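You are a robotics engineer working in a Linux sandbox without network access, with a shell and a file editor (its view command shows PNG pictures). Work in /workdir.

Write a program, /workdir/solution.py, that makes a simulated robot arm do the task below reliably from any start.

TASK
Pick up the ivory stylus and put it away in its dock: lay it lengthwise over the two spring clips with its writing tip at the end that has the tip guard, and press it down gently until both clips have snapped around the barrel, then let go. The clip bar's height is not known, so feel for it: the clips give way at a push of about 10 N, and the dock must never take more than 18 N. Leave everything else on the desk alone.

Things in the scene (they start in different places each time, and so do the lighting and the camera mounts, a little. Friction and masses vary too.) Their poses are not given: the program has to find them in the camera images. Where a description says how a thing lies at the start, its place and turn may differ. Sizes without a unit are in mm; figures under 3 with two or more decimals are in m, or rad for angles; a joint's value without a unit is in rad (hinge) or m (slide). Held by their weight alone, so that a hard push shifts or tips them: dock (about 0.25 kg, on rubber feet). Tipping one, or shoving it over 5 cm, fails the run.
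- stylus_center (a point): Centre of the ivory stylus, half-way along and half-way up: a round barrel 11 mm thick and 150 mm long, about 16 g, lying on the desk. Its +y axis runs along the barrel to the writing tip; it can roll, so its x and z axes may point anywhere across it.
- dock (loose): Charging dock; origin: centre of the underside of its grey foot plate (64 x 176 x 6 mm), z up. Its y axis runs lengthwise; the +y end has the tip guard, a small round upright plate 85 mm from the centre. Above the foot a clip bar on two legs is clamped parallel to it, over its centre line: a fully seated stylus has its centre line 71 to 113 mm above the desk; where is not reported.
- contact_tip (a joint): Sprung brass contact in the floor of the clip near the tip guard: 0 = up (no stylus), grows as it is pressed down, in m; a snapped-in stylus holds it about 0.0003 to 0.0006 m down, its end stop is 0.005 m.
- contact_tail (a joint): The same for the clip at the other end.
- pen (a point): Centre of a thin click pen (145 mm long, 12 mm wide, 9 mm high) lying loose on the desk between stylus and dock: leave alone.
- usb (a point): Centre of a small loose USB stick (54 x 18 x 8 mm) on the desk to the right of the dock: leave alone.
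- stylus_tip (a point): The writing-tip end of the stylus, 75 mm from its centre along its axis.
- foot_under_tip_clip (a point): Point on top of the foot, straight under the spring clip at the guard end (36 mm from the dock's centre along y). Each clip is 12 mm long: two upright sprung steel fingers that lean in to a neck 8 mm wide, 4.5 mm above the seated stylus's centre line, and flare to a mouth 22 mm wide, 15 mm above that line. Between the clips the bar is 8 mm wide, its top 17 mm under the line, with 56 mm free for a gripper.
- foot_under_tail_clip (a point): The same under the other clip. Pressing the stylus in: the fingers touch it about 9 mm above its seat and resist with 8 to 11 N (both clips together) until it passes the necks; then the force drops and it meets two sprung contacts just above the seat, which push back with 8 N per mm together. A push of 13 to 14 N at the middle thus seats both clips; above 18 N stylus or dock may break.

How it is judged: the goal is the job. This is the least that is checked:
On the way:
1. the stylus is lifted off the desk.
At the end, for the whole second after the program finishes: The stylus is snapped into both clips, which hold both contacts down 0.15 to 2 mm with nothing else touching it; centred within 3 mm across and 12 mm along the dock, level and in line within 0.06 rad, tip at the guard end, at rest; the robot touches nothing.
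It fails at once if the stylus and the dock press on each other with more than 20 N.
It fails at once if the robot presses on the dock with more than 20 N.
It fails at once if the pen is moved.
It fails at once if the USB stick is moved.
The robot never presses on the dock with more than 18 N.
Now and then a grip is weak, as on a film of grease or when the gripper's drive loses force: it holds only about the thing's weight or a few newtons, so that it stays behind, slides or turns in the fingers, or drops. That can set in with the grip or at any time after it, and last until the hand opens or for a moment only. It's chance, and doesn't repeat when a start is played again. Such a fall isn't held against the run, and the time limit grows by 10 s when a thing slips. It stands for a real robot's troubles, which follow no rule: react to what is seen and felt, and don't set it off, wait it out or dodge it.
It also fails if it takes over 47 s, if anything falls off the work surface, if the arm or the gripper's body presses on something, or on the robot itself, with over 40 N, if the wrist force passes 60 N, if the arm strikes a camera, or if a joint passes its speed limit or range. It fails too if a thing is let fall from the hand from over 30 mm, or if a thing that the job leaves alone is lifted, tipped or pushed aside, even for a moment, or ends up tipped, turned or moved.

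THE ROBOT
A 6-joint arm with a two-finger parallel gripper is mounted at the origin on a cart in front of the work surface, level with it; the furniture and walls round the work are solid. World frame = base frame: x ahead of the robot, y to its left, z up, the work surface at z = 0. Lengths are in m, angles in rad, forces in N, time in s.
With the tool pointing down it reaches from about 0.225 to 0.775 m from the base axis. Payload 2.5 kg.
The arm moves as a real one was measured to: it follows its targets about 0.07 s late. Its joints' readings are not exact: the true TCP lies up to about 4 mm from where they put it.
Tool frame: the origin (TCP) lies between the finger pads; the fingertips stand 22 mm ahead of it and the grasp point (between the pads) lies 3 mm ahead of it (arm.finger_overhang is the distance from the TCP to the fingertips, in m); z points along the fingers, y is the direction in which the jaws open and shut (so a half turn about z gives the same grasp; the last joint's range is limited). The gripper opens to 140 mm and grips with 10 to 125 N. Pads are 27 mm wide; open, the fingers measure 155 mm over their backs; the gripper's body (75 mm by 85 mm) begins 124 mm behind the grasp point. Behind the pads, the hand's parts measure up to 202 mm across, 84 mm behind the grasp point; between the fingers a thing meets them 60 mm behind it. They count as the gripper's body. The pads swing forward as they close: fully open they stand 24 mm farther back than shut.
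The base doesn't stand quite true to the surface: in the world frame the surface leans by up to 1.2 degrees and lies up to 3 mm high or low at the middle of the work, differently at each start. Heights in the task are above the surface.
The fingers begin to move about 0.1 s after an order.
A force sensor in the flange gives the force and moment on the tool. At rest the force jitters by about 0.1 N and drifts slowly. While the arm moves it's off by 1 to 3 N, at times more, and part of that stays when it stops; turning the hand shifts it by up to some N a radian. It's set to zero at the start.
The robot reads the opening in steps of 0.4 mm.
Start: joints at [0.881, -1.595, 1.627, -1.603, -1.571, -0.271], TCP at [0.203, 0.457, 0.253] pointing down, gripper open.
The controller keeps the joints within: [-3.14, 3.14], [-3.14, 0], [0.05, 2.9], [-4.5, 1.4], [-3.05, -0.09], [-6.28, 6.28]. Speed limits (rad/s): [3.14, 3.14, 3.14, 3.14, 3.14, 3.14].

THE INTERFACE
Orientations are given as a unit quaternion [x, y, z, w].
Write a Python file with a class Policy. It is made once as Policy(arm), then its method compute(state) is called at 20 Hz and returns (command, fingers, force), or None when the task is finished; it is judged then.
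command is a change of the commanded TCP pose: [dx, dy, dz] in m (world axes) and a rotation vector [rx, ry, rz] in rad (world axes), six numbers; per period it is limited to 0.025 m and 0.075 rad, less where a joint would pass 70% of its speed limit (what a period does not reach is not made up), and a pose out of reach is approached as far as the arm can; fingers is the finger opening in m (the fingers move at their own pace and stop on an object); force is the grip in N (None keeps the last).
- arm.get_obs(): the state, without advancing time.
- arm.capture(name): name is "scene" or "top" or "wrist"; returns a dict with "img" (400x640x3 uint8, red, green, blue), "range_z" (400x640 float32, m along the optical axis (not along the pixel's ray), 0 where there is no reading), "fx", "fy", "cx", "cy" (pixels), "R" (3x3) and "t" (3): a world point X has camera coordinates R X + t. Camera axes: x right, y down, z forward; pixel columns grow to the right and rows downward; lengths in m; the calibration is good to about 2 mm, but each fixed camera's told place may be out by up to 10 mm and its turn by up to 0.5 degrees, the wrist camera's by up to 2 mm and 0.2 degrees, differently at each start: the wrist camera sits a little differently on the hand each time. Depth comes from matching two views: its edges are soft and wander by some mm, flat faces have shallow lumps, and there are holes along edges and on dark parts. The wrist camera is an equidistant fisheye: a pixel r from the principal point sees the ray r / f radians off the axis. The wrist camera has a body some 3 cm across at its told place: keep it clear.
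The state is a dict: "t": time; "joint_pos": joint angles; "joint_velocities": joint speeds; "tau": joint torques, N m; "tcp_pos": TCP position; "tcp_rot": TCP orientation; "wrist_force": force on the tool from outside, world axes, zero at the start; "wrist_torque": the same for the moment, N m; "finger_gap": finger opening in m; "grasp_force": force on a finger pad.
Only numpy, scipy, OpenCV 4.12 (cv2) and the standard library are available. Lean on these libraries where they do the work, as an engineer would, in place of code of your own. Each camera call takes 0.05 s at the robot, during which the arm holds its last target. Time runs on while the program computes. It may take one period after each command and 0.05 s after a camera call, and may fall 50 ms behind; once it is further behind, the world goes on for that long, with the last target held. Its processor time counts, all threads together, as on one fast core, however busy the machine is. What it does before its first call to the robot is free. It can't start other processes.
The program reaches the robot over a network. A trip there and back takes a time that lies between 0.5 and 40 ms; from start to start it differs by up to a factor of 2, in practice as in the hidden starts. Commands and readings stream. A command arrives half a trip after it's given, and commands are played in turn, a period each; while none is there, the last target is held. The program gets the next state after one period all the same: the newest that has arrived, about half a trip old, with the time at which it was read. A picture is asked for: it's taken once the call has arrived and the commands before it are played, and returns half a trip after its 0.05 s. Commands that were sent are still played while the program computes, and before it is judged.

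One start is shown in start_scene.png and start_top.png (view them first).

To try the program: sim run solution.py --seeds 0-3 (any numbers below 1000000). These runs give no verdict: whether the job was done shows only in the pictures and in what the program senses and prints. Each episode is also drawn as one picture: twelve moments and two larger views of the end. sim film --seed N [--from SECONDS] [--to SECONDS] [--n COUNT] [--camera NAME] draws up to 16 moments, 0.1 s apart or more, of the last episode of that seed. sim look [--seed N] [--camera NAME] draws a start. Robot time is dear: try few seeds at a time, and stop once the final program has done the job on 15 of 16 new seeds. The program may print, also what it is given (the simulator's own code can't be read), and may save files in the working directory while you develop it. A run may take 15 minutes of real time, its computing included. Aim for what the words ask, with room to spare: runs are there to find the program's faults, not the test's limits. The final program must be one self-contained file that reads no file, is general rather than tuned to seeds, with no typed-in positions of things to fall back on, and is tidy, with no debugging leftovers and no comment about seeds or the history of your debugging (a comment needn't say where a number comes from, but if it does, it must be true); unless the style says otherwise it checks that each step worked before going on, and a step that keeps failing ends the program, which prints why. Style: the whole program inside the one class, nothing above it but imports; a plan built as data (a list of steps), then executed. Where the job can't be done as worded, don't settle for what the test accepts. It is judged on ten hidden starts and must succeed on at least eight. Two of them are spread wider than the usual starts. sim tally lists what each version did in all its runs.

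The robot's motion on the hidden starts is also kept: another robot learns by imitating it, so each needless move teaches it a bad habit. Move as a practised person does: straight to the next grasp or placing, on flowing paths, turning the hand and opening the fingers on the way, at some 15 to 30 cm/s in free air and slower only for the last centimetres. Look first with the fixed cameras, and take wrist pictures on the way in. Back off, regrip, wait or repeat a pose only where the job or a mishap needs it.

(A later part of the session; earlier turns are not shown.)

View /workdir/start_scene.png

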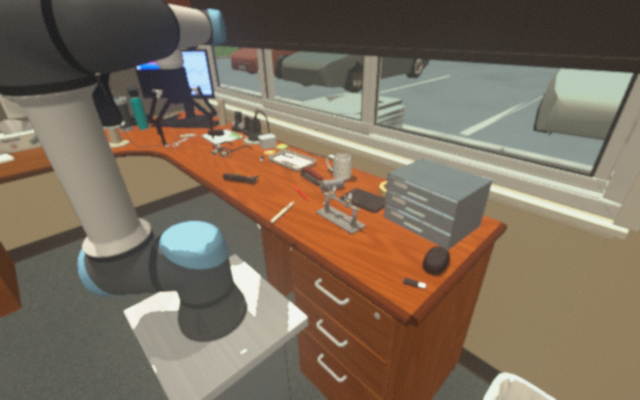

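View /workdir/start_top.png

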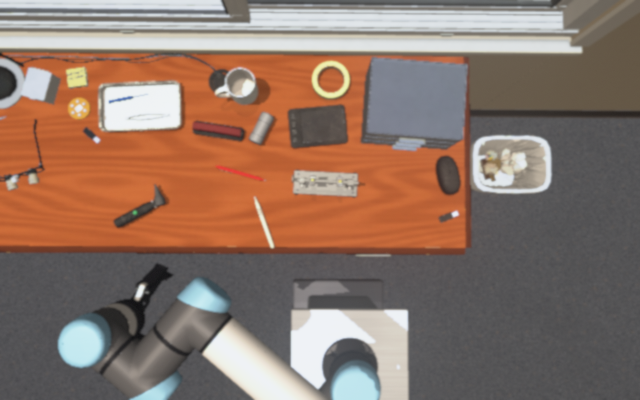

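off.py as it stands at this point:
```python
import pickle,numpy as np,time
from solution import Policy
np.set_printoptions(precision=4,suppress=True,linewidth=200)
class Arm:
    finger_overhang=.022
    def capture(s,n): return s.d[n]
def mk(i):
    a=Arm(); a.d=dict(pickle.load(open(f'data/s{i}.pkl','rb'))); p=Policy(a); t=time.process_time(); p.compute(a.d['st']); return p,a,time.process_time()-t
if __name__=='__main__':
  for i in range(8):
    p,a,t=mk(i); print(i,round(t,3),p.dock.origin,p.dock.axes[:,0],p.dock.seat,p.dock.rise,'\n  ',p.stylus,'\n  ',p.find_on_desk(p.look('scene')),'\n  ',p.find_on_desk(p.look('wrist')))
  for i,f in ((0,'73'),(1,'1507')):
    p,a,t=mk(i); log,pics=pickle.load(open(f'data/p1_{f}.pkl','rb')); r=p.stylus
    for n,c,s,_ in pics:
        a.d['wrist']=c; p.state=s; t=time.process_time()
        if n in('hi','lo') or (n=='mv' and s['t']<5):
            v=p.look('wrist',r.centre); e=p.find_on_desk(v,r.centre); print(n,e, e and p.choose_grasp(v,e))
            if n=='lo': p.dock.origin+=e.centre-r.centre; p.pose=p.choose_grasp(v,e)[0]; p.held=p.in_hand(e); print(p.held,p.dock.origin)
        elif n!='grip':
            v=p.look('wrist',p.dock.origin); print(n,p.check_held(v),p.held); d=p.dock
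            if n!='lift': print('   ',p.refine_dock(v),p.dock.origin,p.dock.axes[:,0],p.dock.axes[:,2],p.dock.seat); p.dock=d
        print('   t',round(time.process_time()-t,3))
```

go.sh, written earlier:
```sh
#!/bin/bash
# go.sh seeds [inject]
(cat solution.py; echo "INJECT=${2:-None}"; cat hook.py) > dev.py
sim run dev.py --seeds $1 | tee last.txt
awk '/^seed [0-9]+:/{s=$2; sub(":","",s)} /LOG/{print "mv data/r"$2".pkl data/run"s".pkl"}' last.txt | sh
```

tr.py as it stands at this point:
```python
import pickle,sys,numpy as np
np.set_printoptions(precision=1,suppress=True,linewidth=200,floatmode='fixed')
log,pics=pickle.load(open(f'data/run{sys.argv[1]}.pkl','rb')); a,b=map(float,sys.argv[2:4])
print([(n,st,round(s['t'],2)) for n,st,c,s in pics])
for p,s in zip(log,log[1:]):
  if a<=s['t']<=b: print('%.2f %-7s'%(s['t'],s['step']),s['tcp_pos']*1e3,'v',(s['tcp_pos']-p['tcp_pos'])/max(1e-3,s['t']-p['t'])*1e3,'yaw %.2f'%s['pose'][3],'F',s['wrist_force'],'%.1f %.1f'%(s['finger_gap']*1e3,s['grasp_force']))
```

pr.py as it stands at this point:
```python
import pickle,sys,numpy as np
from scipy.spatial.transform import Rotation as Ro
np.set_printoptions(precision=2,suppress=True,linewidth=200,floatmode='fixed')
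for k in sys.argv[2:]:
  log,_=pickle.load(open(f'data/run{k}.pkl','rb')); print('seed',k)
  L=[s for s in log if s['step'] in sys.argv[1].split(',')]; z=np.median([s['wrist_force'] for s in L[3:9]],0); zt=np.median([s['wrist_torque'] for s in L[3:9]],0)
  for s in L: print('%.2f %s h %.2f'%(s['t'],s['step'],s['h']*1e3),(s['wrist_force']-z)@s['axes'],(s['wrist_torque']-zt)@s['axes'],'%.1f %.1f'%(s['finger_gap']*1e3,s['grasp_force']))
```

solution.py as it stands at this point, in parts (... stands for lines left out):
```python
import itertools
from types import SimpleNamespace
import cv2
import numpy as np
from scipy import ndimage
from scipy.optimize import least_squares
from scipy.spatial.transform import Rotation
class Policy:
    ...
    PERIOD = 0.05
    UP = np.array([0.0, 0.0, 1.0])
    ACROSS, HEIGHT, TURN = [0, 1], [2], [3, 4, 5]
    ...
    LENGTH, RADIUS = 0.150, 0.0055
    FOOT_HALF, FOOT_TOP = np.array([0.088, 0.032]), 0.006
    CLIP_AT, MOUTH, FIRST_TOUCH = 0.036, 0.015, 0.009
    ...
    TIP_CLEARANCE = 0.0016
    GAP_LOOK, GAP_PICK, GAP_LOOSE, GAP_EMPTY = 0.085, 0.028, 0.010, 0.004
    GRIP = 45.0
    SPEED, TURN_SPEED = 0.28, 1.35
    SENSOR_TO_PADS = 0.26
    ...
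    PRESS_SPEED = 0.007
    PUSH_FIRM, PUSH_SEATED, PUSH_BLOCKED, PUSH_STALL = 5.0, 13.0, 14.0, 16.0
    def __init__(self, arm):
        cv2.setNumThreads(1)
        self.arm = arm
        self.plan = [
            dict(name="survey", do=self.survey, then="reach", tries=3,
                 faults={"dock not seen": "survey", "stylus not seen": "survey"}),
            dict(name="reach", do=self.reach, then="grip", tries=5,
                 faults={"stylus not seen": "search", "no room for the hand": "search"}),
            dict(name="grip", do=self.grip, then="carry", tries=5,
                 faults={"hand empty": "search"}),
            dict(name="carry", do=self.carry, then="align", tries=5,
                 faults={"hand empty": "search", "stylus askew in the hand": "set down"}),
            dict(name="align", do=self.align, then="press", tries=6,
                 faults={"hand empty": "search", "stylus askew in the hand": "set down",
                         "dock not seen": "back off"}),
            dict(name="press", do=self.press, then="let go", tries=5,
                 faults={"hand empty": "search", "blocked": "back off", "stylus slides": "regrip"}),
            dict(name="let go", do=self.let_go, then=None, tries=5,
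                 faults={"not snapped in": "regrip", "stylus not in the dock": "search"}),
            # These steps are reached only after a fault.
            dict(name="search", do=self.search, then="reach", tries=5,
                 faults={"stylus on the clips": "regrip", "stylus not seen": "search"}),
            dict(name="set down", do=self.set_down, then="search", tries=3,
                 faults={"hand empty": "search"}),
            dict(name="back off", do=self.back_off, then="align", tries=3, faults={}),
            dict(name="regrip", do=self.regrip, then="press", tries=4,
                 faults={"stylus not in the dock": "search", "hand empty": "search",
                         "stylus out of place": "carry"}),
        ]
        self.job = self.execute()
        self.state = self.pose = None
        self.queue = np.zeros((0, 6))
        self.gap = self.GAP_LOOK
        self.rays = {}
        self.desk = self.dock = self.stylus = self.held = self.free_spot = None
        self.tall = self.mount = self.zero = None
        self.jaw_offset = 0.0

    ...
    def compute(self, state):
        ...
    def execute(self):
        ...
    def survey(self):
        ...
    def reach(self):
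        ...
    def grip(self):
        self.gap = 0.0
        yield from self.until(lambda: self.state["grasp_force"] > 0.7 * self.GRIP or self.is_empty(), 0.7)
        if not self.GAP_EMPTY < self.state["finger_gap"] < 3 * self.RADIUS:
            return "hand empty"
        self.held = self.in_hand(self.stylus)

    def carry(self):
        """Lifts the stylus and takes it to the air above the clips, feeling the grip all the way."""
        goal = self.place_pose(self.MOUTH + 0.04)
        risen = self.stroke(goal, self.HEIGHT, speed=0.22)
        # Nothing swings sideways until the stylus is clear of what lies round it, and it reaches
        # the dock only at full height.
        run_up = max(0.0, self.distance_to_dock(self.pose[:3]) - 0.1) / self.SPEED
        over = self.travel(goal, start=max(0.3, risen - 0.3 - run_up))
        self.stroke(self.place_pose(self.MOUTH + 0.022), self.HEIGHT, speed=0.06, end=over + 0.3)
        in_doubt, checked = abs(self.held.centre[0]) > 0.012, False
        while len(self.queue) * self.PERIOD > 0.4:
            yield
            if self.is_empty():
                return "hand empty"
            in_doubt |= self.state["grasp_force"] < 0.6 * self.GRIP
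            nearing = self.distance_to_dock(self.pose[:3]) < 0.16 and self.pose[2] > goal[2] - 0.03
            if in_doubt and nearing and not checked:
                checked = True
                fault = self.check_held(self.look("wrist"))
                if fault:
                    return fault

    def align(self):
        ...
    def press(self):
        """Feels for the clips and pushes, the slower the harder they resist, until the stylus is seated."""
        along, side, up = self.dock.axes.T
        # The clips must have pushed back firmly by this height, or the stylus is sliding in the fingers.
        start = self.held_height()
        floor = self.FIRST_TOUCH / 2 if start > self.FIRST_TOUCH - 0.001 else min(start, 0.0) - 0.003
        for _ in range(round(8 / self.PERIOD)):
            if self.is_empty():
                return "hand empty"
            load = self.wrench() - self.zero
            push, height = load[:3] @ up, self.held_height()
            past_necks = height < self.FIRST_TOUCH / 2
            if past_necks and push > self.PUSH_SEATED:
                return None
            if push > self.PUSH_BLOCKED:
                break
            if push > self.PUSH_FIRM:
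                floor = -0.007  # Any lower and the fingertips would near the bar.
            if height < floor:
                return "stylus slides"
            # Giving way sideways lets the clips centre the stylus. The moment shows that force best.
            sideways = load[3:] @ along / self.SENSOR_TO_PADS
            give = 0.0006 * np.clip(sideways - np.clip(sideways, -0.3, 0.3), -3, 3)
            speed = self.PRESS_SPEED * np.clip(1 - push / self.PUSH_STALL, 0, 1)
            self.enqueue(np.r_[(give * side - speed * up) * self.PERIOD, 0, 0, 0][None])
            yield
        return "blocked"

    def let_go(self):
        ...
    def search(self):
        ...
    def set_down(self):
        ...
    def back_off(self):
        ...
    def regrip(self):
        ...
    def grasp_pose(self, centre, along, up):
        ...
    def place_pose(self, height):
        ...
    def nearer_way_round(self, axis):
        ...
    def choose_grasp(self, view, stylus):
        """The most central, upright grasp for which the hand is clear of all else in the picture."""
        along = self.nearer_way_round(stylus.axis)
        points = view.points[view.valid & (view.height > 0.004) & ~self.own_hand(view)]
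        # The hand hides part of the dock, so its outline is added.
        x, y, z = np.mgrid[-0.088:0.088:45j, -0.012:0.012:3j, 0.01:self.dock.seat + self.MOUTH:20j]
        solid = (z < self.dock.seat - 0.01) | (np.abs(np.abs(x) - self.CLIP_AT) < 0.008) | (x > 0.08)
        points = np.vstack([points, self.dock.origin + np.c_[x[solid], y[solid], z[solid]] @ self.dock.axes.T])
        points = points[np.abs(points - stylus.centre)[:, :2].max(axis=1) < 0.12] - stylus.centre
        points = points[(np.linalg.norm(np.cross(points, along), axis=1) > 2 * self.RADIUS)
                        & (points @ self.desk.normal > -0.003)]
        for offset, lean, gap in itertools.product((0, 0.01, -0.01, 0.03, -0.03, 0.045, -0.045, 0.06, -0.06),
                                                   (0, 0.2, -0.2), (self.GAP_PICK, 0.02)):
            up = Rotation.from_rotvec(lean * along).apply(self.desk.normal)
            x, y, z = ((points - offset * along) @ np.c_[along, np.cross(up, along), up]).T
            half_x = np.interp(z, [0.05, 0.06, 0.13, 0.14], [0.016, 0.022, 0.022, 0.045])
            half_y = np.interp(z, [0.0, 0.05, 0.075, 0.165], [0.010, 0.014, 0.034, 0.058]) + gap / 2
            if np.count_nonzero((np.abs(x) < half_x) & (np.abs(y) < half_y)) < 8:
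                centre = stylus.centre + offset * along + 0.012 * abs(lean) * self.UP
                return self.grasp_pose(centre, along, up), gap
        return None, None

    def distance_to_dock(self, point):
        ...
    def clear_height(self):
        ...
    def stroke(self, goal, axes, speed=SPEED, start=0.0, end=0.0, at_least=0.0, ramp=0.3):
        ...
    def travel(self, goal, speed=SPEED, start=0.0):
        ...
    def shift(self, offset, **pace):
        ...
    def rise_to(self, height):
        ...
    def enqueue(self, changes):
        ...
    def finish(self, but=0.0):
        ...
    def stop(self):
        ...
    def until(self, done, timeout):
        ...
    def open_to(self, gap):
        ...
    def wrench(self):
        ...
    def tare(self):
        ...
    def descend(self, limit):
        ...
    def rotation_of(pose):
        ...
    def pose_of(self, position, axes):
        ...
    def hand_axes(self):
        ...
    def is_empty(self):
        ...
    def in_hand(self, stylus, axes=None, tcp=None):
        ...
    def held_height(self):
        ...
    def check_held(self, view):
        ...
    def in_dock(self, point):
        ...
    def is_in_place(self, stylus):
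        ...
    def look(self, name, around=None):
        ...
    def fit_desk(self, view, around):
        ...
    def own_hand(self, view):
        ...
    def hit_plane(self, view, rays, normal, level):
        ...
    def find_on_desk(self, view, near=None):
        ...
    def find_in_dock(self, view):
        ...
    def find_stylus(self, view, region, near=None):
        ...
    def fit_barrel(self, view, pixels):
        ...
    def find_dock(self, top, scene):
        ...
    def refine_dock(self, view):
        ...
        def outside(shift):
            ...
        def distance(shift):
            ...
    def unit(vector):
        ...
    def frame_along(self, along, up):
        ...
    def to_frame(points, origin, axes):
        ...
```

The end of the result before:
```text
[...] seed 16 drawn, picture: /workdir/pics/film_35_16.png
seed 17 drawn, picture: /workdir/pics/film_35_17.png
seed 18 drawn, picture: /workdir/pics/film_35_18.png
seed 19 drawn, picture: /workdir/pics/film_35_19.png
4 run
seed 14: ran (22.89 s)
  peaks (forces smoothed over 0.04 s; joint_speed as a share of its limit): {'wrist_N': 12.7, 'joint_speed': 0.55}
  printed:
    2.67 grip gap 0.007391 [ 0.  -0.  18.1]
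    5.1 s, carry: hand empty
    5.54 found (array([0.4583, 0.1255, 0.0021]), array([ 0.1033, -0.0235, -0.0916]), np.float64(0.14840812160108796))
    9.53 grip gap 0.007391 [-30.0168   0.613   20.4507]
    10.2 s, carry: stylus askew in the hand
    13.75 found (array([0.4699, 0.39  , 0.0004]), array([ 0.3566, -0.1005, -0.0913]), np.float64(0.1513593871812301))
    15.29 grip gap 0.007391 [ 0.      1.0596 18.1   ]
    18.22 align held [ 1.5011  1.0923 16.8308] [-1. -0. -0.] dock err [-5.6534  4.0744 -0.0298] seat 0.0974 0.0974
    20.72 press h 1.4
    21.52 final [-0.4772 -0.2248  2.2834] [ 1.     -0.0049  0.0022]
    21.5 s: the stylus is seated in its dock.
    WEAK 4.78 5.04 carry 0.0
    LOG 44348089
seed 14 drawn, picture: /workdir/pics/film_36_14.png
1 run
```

```bash
cd /workdir; cat > pv.py <<'E'
import pickle,sys,numpy as np,cv2
log,pics=pickle.load(open(f'data/run{sys.argv[1]}.pkl','rb'))
P=[cv2.putText(cv2.resize(c['img'][60:360,220:420,::-1],None,fx=2,fy=2),'%s %.1f'%(st,s['t']),(5,20),0,.7,(0,255,0),2) for n,st,c,s in pics if n=='wrist' and st!='survey'][:10]
while len(P)%5: P.append(P[0]*0)
cv2.imwrite('pics/pv.png',np.vstack([np.hstack(P[i:i+5]) for i in range(0,len(P),5)]))
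E
python3 pv.py 17
```

View /workdir/pics/pv.png

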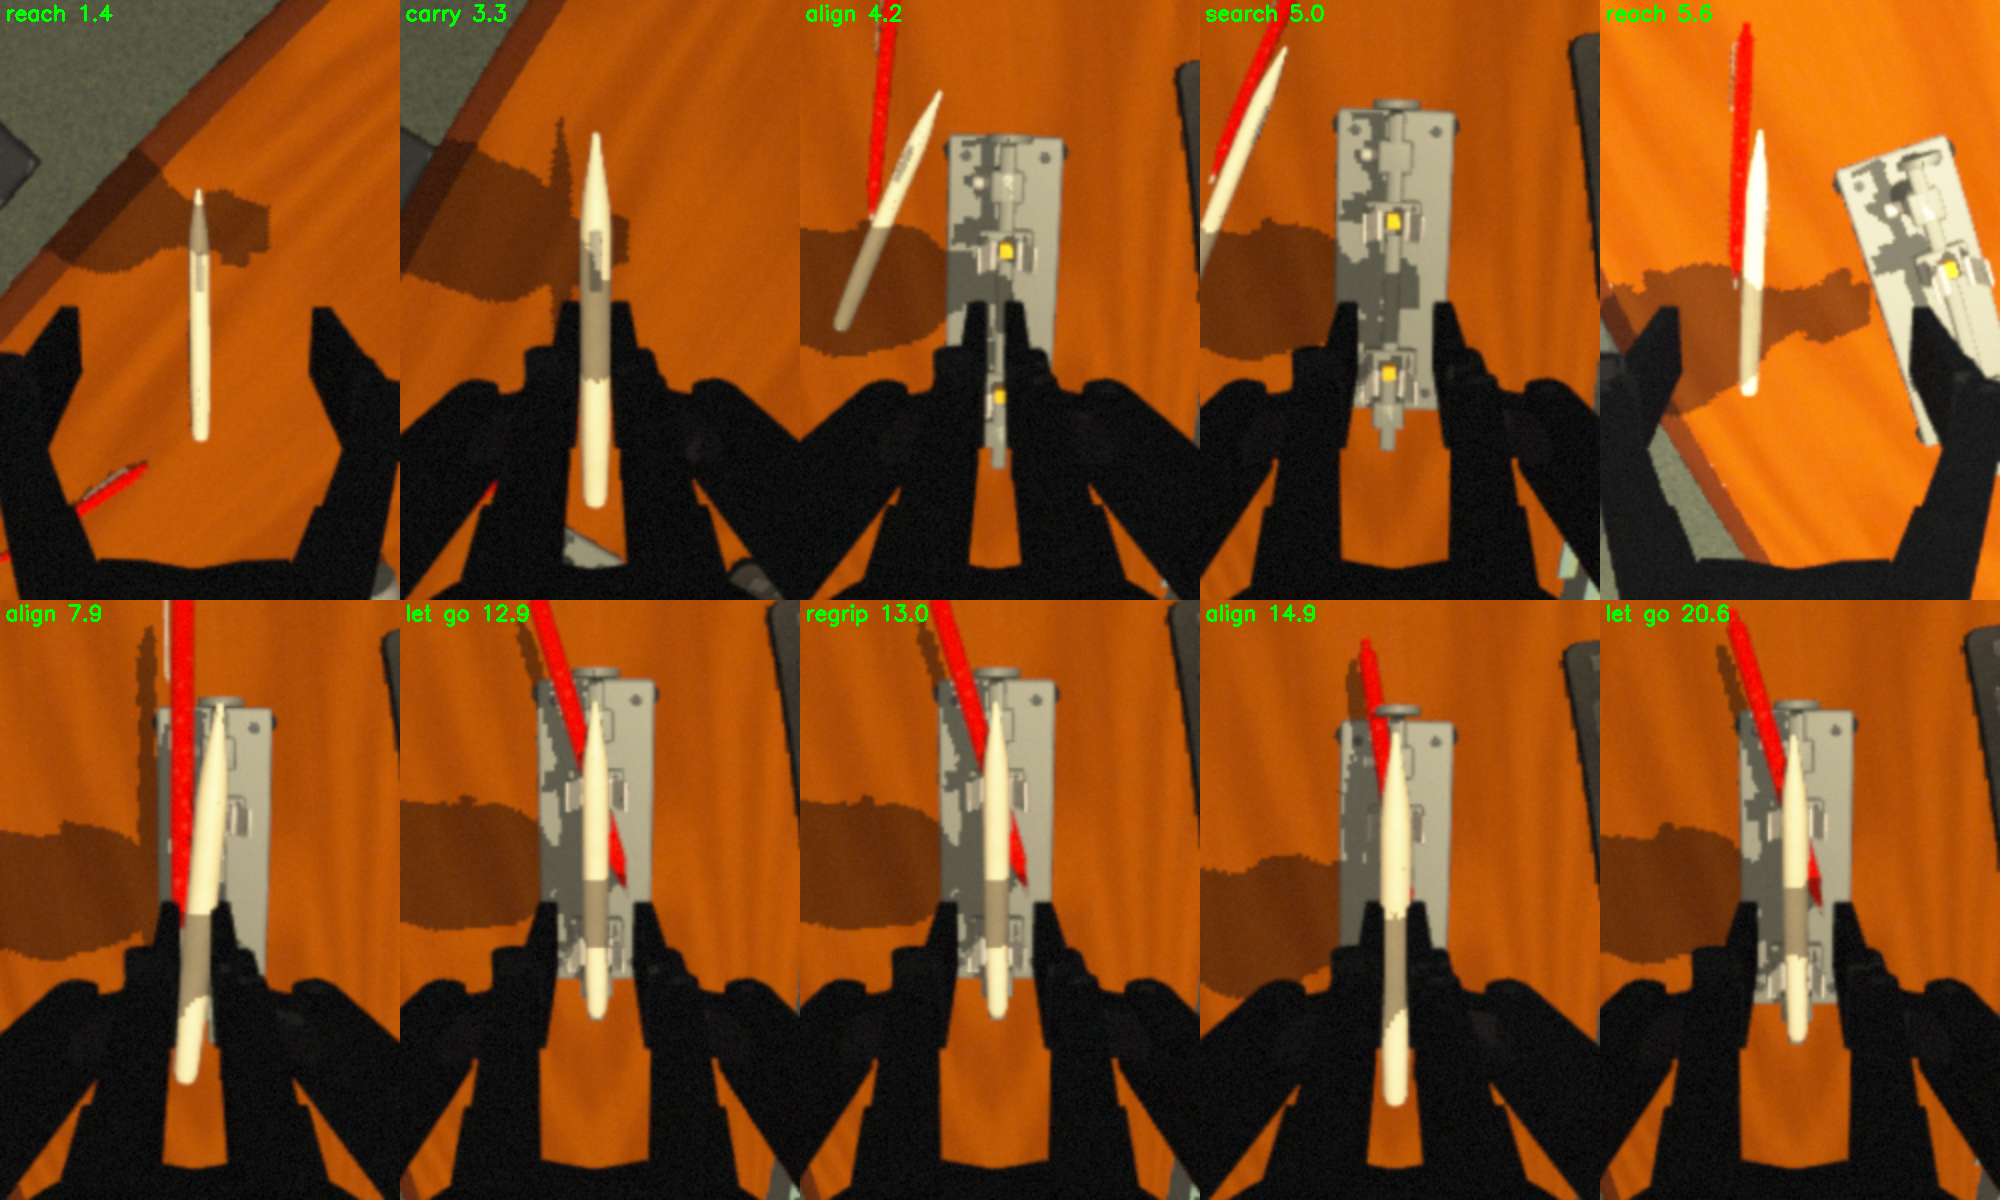

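```bash
cd /workdir; python3 - <<'E'
s=open('solution.py').read()
def rep(a,b,n=1):
    global s
    assert s.count(a)==n,(a,s.count(a)); s=s.replace(a,b)
rep("> 2 * self.RADIUS)\n","> self.RADIUS + 0.0035)\n")
rep("half_x = np.interp(z, [0.05, 0.06, 0.13, 0.14], [0.016, 0.022, 0.022, 0.045])","half_x = np.interp(z, [0.01, 0.02, 0.13, 0.14], [0.028, 0.022, 0.022, 0.045])")
rep('''        if not self.GAP_EMPTY < self.state["finger_gap"] < 3 * self.RADIUS:
            return "hand empty"
''','''        if self.is_empty():
            return "hand empty"
        if self.state["finger_gap"] > 2 * self.RADIUS + 0.001:
            return "grip too wide"
''')
rep('''        yield from self.until(lambda: self.state["grasp_force"] > 0.7 * self.GRIP or self.is_empty(), 0.7)
''','''        yield from self.until(lambda: self.state["finger_gap"] < 2 * self.RADIUS + 0.001, 0.7)
        yield from self.until(lambda: self.state["grasp_force"] > 0.7 * self.GRIP or self.is_empty(), 0.2)
''')
rep('''then="carry", tries=5,
                 faults={"hand empty": "search"}),''','''then="carry", tries=5,
                 faults={"hand empty": "search", "grip too wide": "search"}),''')
rep('''                         "stylus out of place": "carry"}),''','''                         "grip too wide": "regrip", "stylus out of place": "carry"}),''')
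open('solution.py','w').write(s)
h=open('hook.py').read()
h=h.replace("            k='%d'","            s.cur='end'; s.arm.capture('scene'); s.arm.capture('top')\n            k='%d'")
open('hook.py','w').write(h)
E
cat > moved.py <<'E'
import pickle,sys,numpy as np,cv2
rows=[]
for k in sys.argv[1:]:
    log,pics=pickle.load(open(f'data/run{k}.pkl','rb')); S=[c['img'] for n,st,c,s in pics if n=='scene']; a,b=S[0],S[-1]
    t=[cv2.resize(x[150:310,240:460,::-1],None,fx=2,fy=2) for x in (a,b,np.clip(cv2.absdiff(a,b).astype(int)*3,0,255).astype(np.uint8))]
    rows.append(cv2.putText(np.hstack(t[1:]),k,(5,20),0,.7,(0,255,0),2))
if len(rows)%2: rows.append(rows[0]*0)
cv2.imwrite('pics/mv.png',np.vstack([np.hstack(rows[i:i+2]) for i in range(0,len(rows),2)]))
E
./go.sh 20-29; python3 moved.py $(seq 20 29)
```

View /workdir/pics/mv.png

```text
seed 20: ran (2.52 s)
  peaks (forces smoothed over 0.04 s; joint_speed as a share of its limit): {'wrist_N': 0.31, 'joint_speed': 0.0}
  printed:
    0.3 s, survey: stylus not seen
    0.6 s, survey: stylus not seen
    0.8 s, survey: stylus not seen
    Giving up: 'survey' was tried 3 times; last fault: stylus not seen.
    LOG 85770535
seed 21: ran (11.17 s)
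  peaks (forces smoothed over 0.04 s; joint_speed as a share of its limit): {'wrist_N': 13.13, 'joint_speed': 0.57}
  printed:
    2.88 grip gap 0.007391 [ 0.   0.  18.1]
    5.99 align held [ 0.2729  0.9942 16.8304] [ 1.  0. -0.] dock err [-3.0528  3.5093  3.368 ] seat 0.0972 0.0934
    8.84 press h 0.6
    9.64 final [ 0.5199 -0.2054  1.8476] [ 1.     -0.0007  0.0001]
    9.6 s: the stylus is seated in its dock.
    LOG 93804543
seed 22: ran (11.0 s)
  peaks (forces smoothed over 0.04 s; joint_speed as a share of its limit): {'wrist_N': 13.79, 'joint_speed': 0.25}
  printed:
    2.61 grip gap 0.007391 [ 0.  -0.  18.1]
    5.89 align held [ 1.1201  0.9593 17.295 ] [-1.  0.  0.] dock err [2.6843 6.7074 1.1901] seat 0.0903 0.0915
    8.59 press h -0.2
    9.44 final [ 1.0111 -0.2178  1.2108] [ 1.     -0.0044  0.0025]
    9.4 s: the stylus is seated in its dock.
    LOG 95789682
seed 23: ran (10.71 s)
  peaks (forces smoothed over 0.04 s; joint_speed as a share of its limit): {'wrist_N': 13.12, 'joint_speed': 0.57}
  printed:
    2.61 grip gap 0.007391 [-0.  -0.  18.1]
    5.74 align held [ 1.2483  1.0697 16.5546] [1. 0. 0.] dock err [0.7265 1.9933 0.7391] seat 0.0976 0.0982
    8.29 press h 1.3
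    9.14 final [ 0.4148 -0.4396  2.5328] [1.     0.001  0.0063]
    9.1 s: the stylus is seated in its dock.
    LOG 94488881
seed 24: ran (11.17 s)
  peaks (forces smoothed over 0.04 s; joint_speed as a share of its limit): {'wrist_N': 13.23, 'joint_speed': 0.59}
  printed:
    2.9 grip gap 0.007391 [-0.  -0.  18.1]
    5.98 align held [ 1.6263 -1.0492 17.1296] [1. 0. 0.] dock err [-3.0731  3.0001  1.6465] seat 0.0944 0.095
    8.78 press h 0.3
    9.63 final [0.0541 0.0105 1.9232] [ 1.     -0.0017  0.0041]
    9.6 s: the stylus is seated in its dock.
    LOG 4773959
seed 25: ran (10.74 s)
  peaks (forces smoothed over 0.04 s; joint_speed as a share of its limit): {'wrist_N': 12.82, 'joint_speed': 0.59}
  printed:
    0.2 s, survey: dock not seen
    2.87 grip gap 0.007391 [ 0.   0.  18.1]
    5.73 align held [ 1.0791 -0.8855 16.5279] [1. 0. 0.] dock err [-7.7706 -6.4347 -1.1623] seat 0.0711 0.0705
    8.43 press h 0.5
    9.23 final [-0.8218  0.0947  1.6555] [ 1.     -0.0021  0.0021]
    9.2 s: the stylus is seated in its dock.
    LOG 16258983
seed 26: ran (10.79 s)
  peaks (forces smoothed over 0.04 s; joint_speed as a share of its limit): {'wrist_N': 13.19, 'joint_speed': 0.6}
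  printed:
    2.52 grip gap 0.007391 [ 0.   0.  18.1]
    5.88 align held [-1.1509  0.0222 16.7757] [ 1. -0. -0.] dock err [ 1.0644 -7.5643  2.353 ] seat 0.1051 0.1044
    8.48 press h 0.4
    9.28 final [-0.2066 -0.4923  1.6559] [1.     0.003  0.0049]
    9.3 s: the stylus is seated in its dock.
    LOG 14563890
seed 27: ran (10.37 s)
  peaks (forces smoothed over 0.04 s; joint_speed as a share of its limit): {'wrist_N': 13.12, 'joint_speed': 0.51}
  printed:
    2.65 grip gap 0.007391 [ 0.   0.  18.1]
    5.38 align held [ 0.6019  2.0941 16.9866] [ 1. -0.  0.] dock err [-1.7525 -0.0571 -2.3941] seat 0.109 0.1084
    7.98 press h 1.1
    8.83 final [ 0.2215 -0.0068  2.319 ] [1.     0.0004 0.0012]
    8.8 s: the stylus is seated in its dock.
    LOG 13816022
seed 28: ran (11.88 s)
  peaks (forces smoothed over 0.04 s; joint_speed as a share of its limit): {'wrist_N': 13.14, 'joint_speed': 0.56}
  printed:
    2.76 grip gap 0.007391 [-0.   0.  18.1]
    6.54 align held [ 1.3341 -0.217  16.8001] [-1.  0. -0.] dock err [-8.4567  2.0514  1.4175] seat 0.0727 0.0721
    9.49 press h 0.5
    10.34 final [-0.6188 -0.1908  1.8097] [ 1.      0.0028 -0.0026]
    10.3 s: the stylus is seated in its dock.
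    LOG 22789240
seed 29: ran (11.77 s)
  peaks (forces smoothed over 0.04 s; joint_speed as a share of its limit): {'wrist_N': 13.07, 'joint_speed': 0.32}
  printed:
    2.62 grip gap 0.007391 [ 0.   0.  18.1]
    6.45 align held [ 0.442   0.8794 17.0218] [-1. -0. -0.] dock err [-4.4664  1.5648  0.0592] seat 0.0773 0.0746
    9.35 press h -0.9
    10.2 final [0.8736 0.245  0.4326] [ 1.     -0.0023  0.0063]
    10.2 s: the stylus is seated in its dock.
    LOG 32308109
seed 20 drawn, picture: /workdir/pics/film_46_20.png
seed 21 drawn, picture: /workdir/pics/film_46_21.png
seed 22 drawn, picture: /workdir/pics/film_46_22.png
seed 23 drawn, picture: /workdir/pics/film_46_23.png
seed 24 drawn, picture: /workdir/pics/film_46_24.png
seed 25 drawn, picture: /workdir/pics/film_46_25.png
seed 26 drawn, picture: /workdir/pics/film_46_26.png
seed 27 drawn, picture: /workdir/pics/film_46_27.png
seed 28 drawn, picture: /workdir/pics/film_46_28.png
seed 29 drawn, picture: /workdir/pics/film_46_29.png
10 run
```

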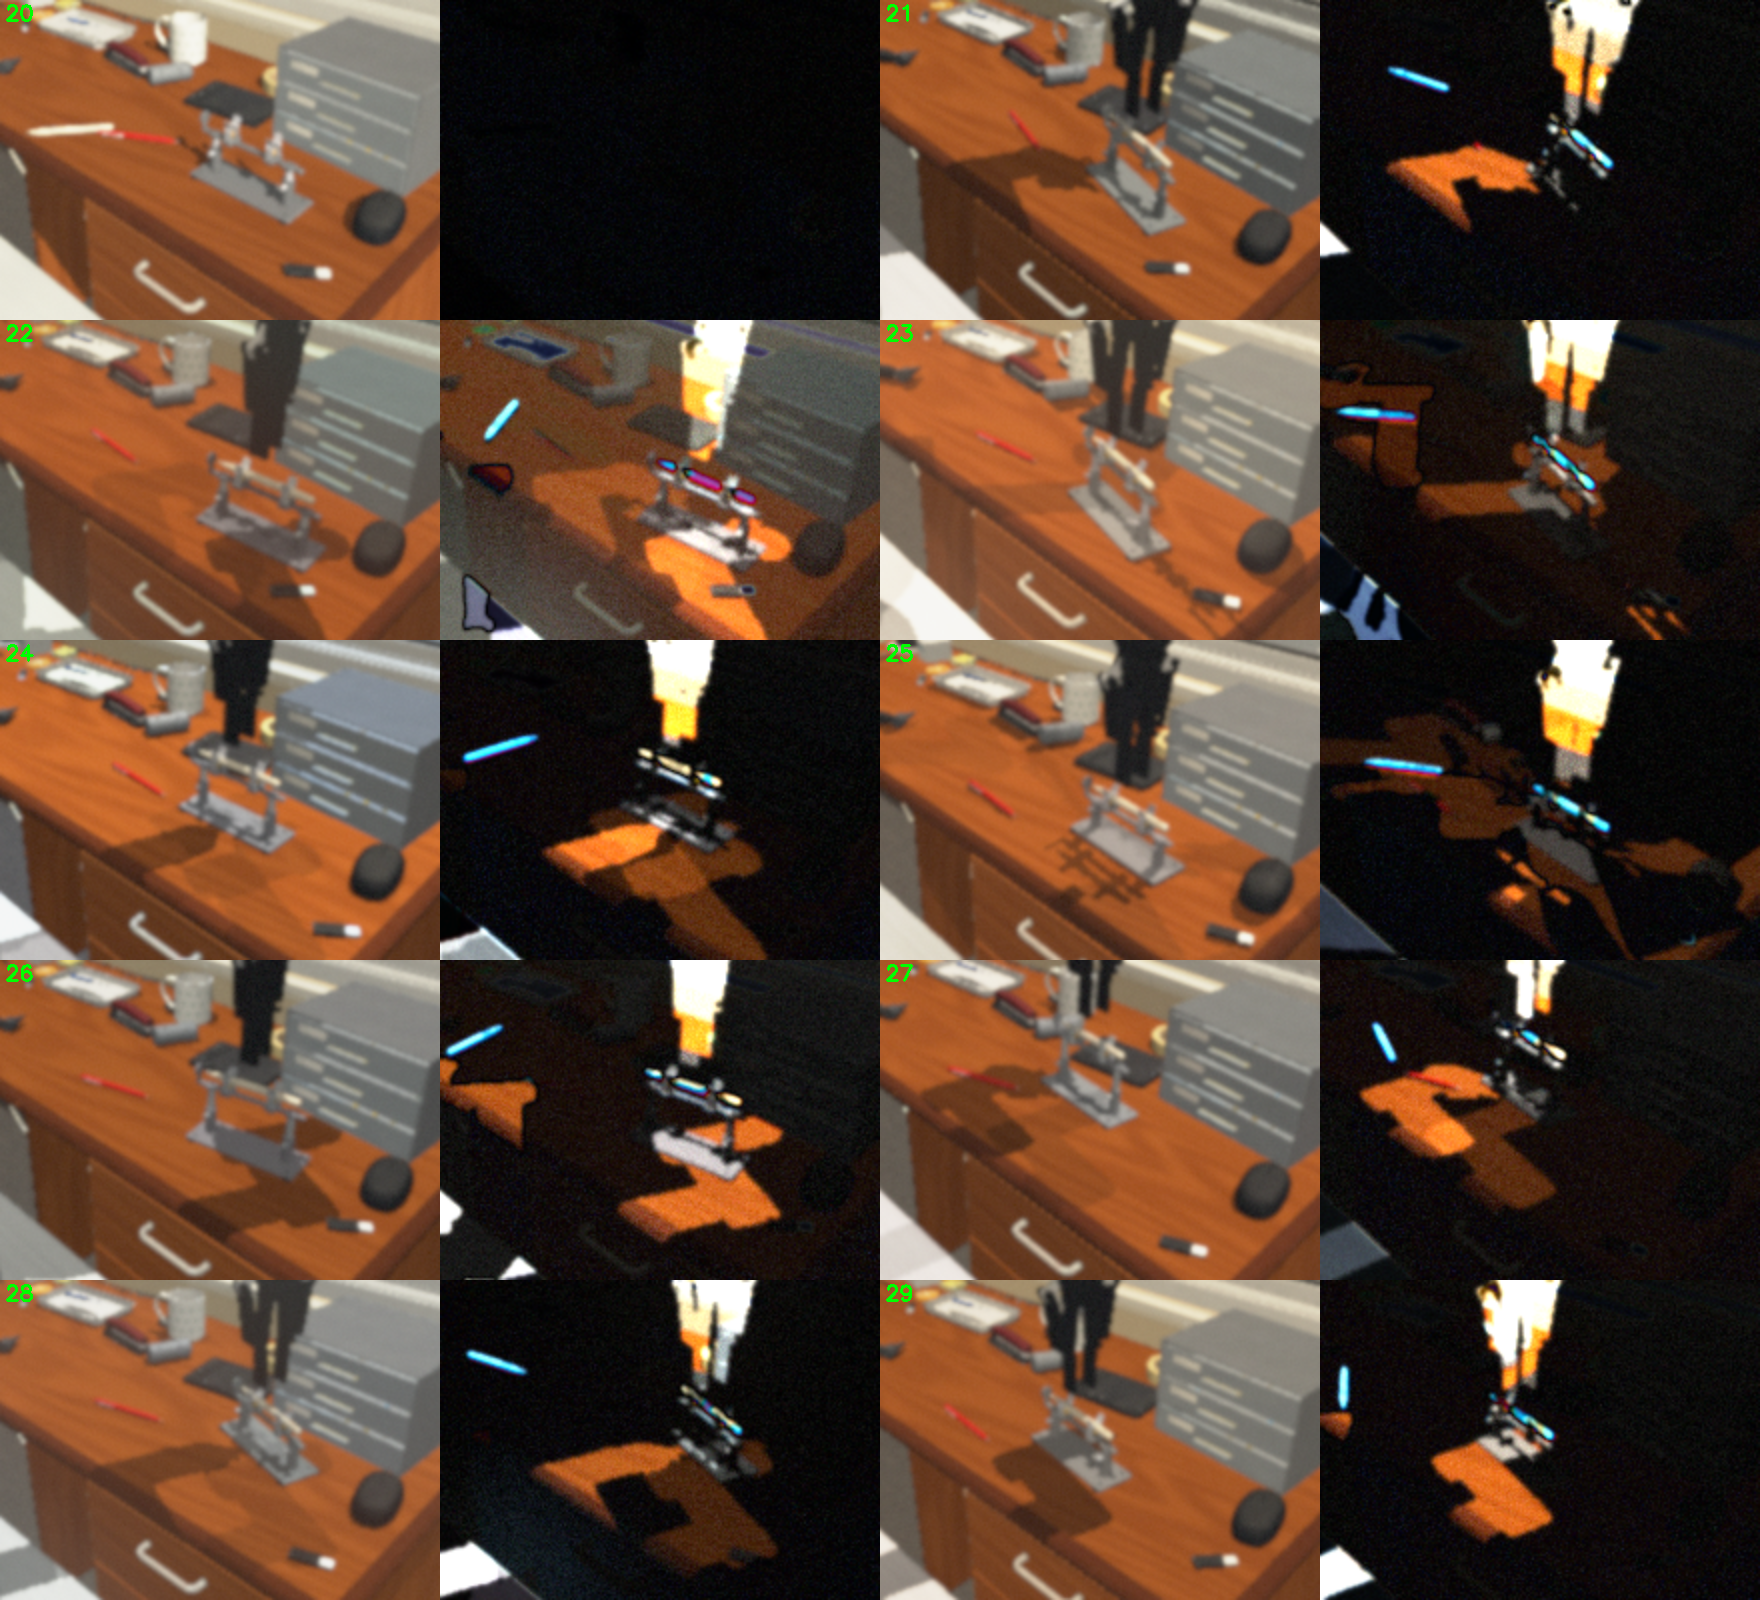

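```bash
cd /workdir; cat > sv.py <<'E'
import pickle,numpy as np,cv2
from off import *
def mk2(k):
    log,pics=pickle.load(open(f'data/run{k}.pkl','rb')); a=Arm(); a.d={n:c for n,_,c,_ in pics[:3]}; p=Policy(a); p.compute(log[0]); return p,a
if __name__=='__main__':
  out=[]
  for k in (20,25):
    p,a=mk2(k)
    for n,sl in (('top',np.s_[120:270,160:460]),('scene',np.s_[130:280,180:480])):
        v=p.look(n); m=((v.paleness>0)&(v.red>90)&(v.height<.03)&(v.height>-.008)).astype(np.uint8)*255; r=((v.height>.042)&v.valid).astype(np.uint8)*255
        out.append(cv2.resize(np.hstack([a.d[n]['img'][...,::-1][sl],np.dstack([m,m,r])[sl]]),None,fx=3,fy=3,interpolation=cv2.INTER_NEAREST))
  cv2.imwrite('pics/pv.png',np.vstack(out))
E
python3 sv.py
```

View /workdir/pics/pv.png

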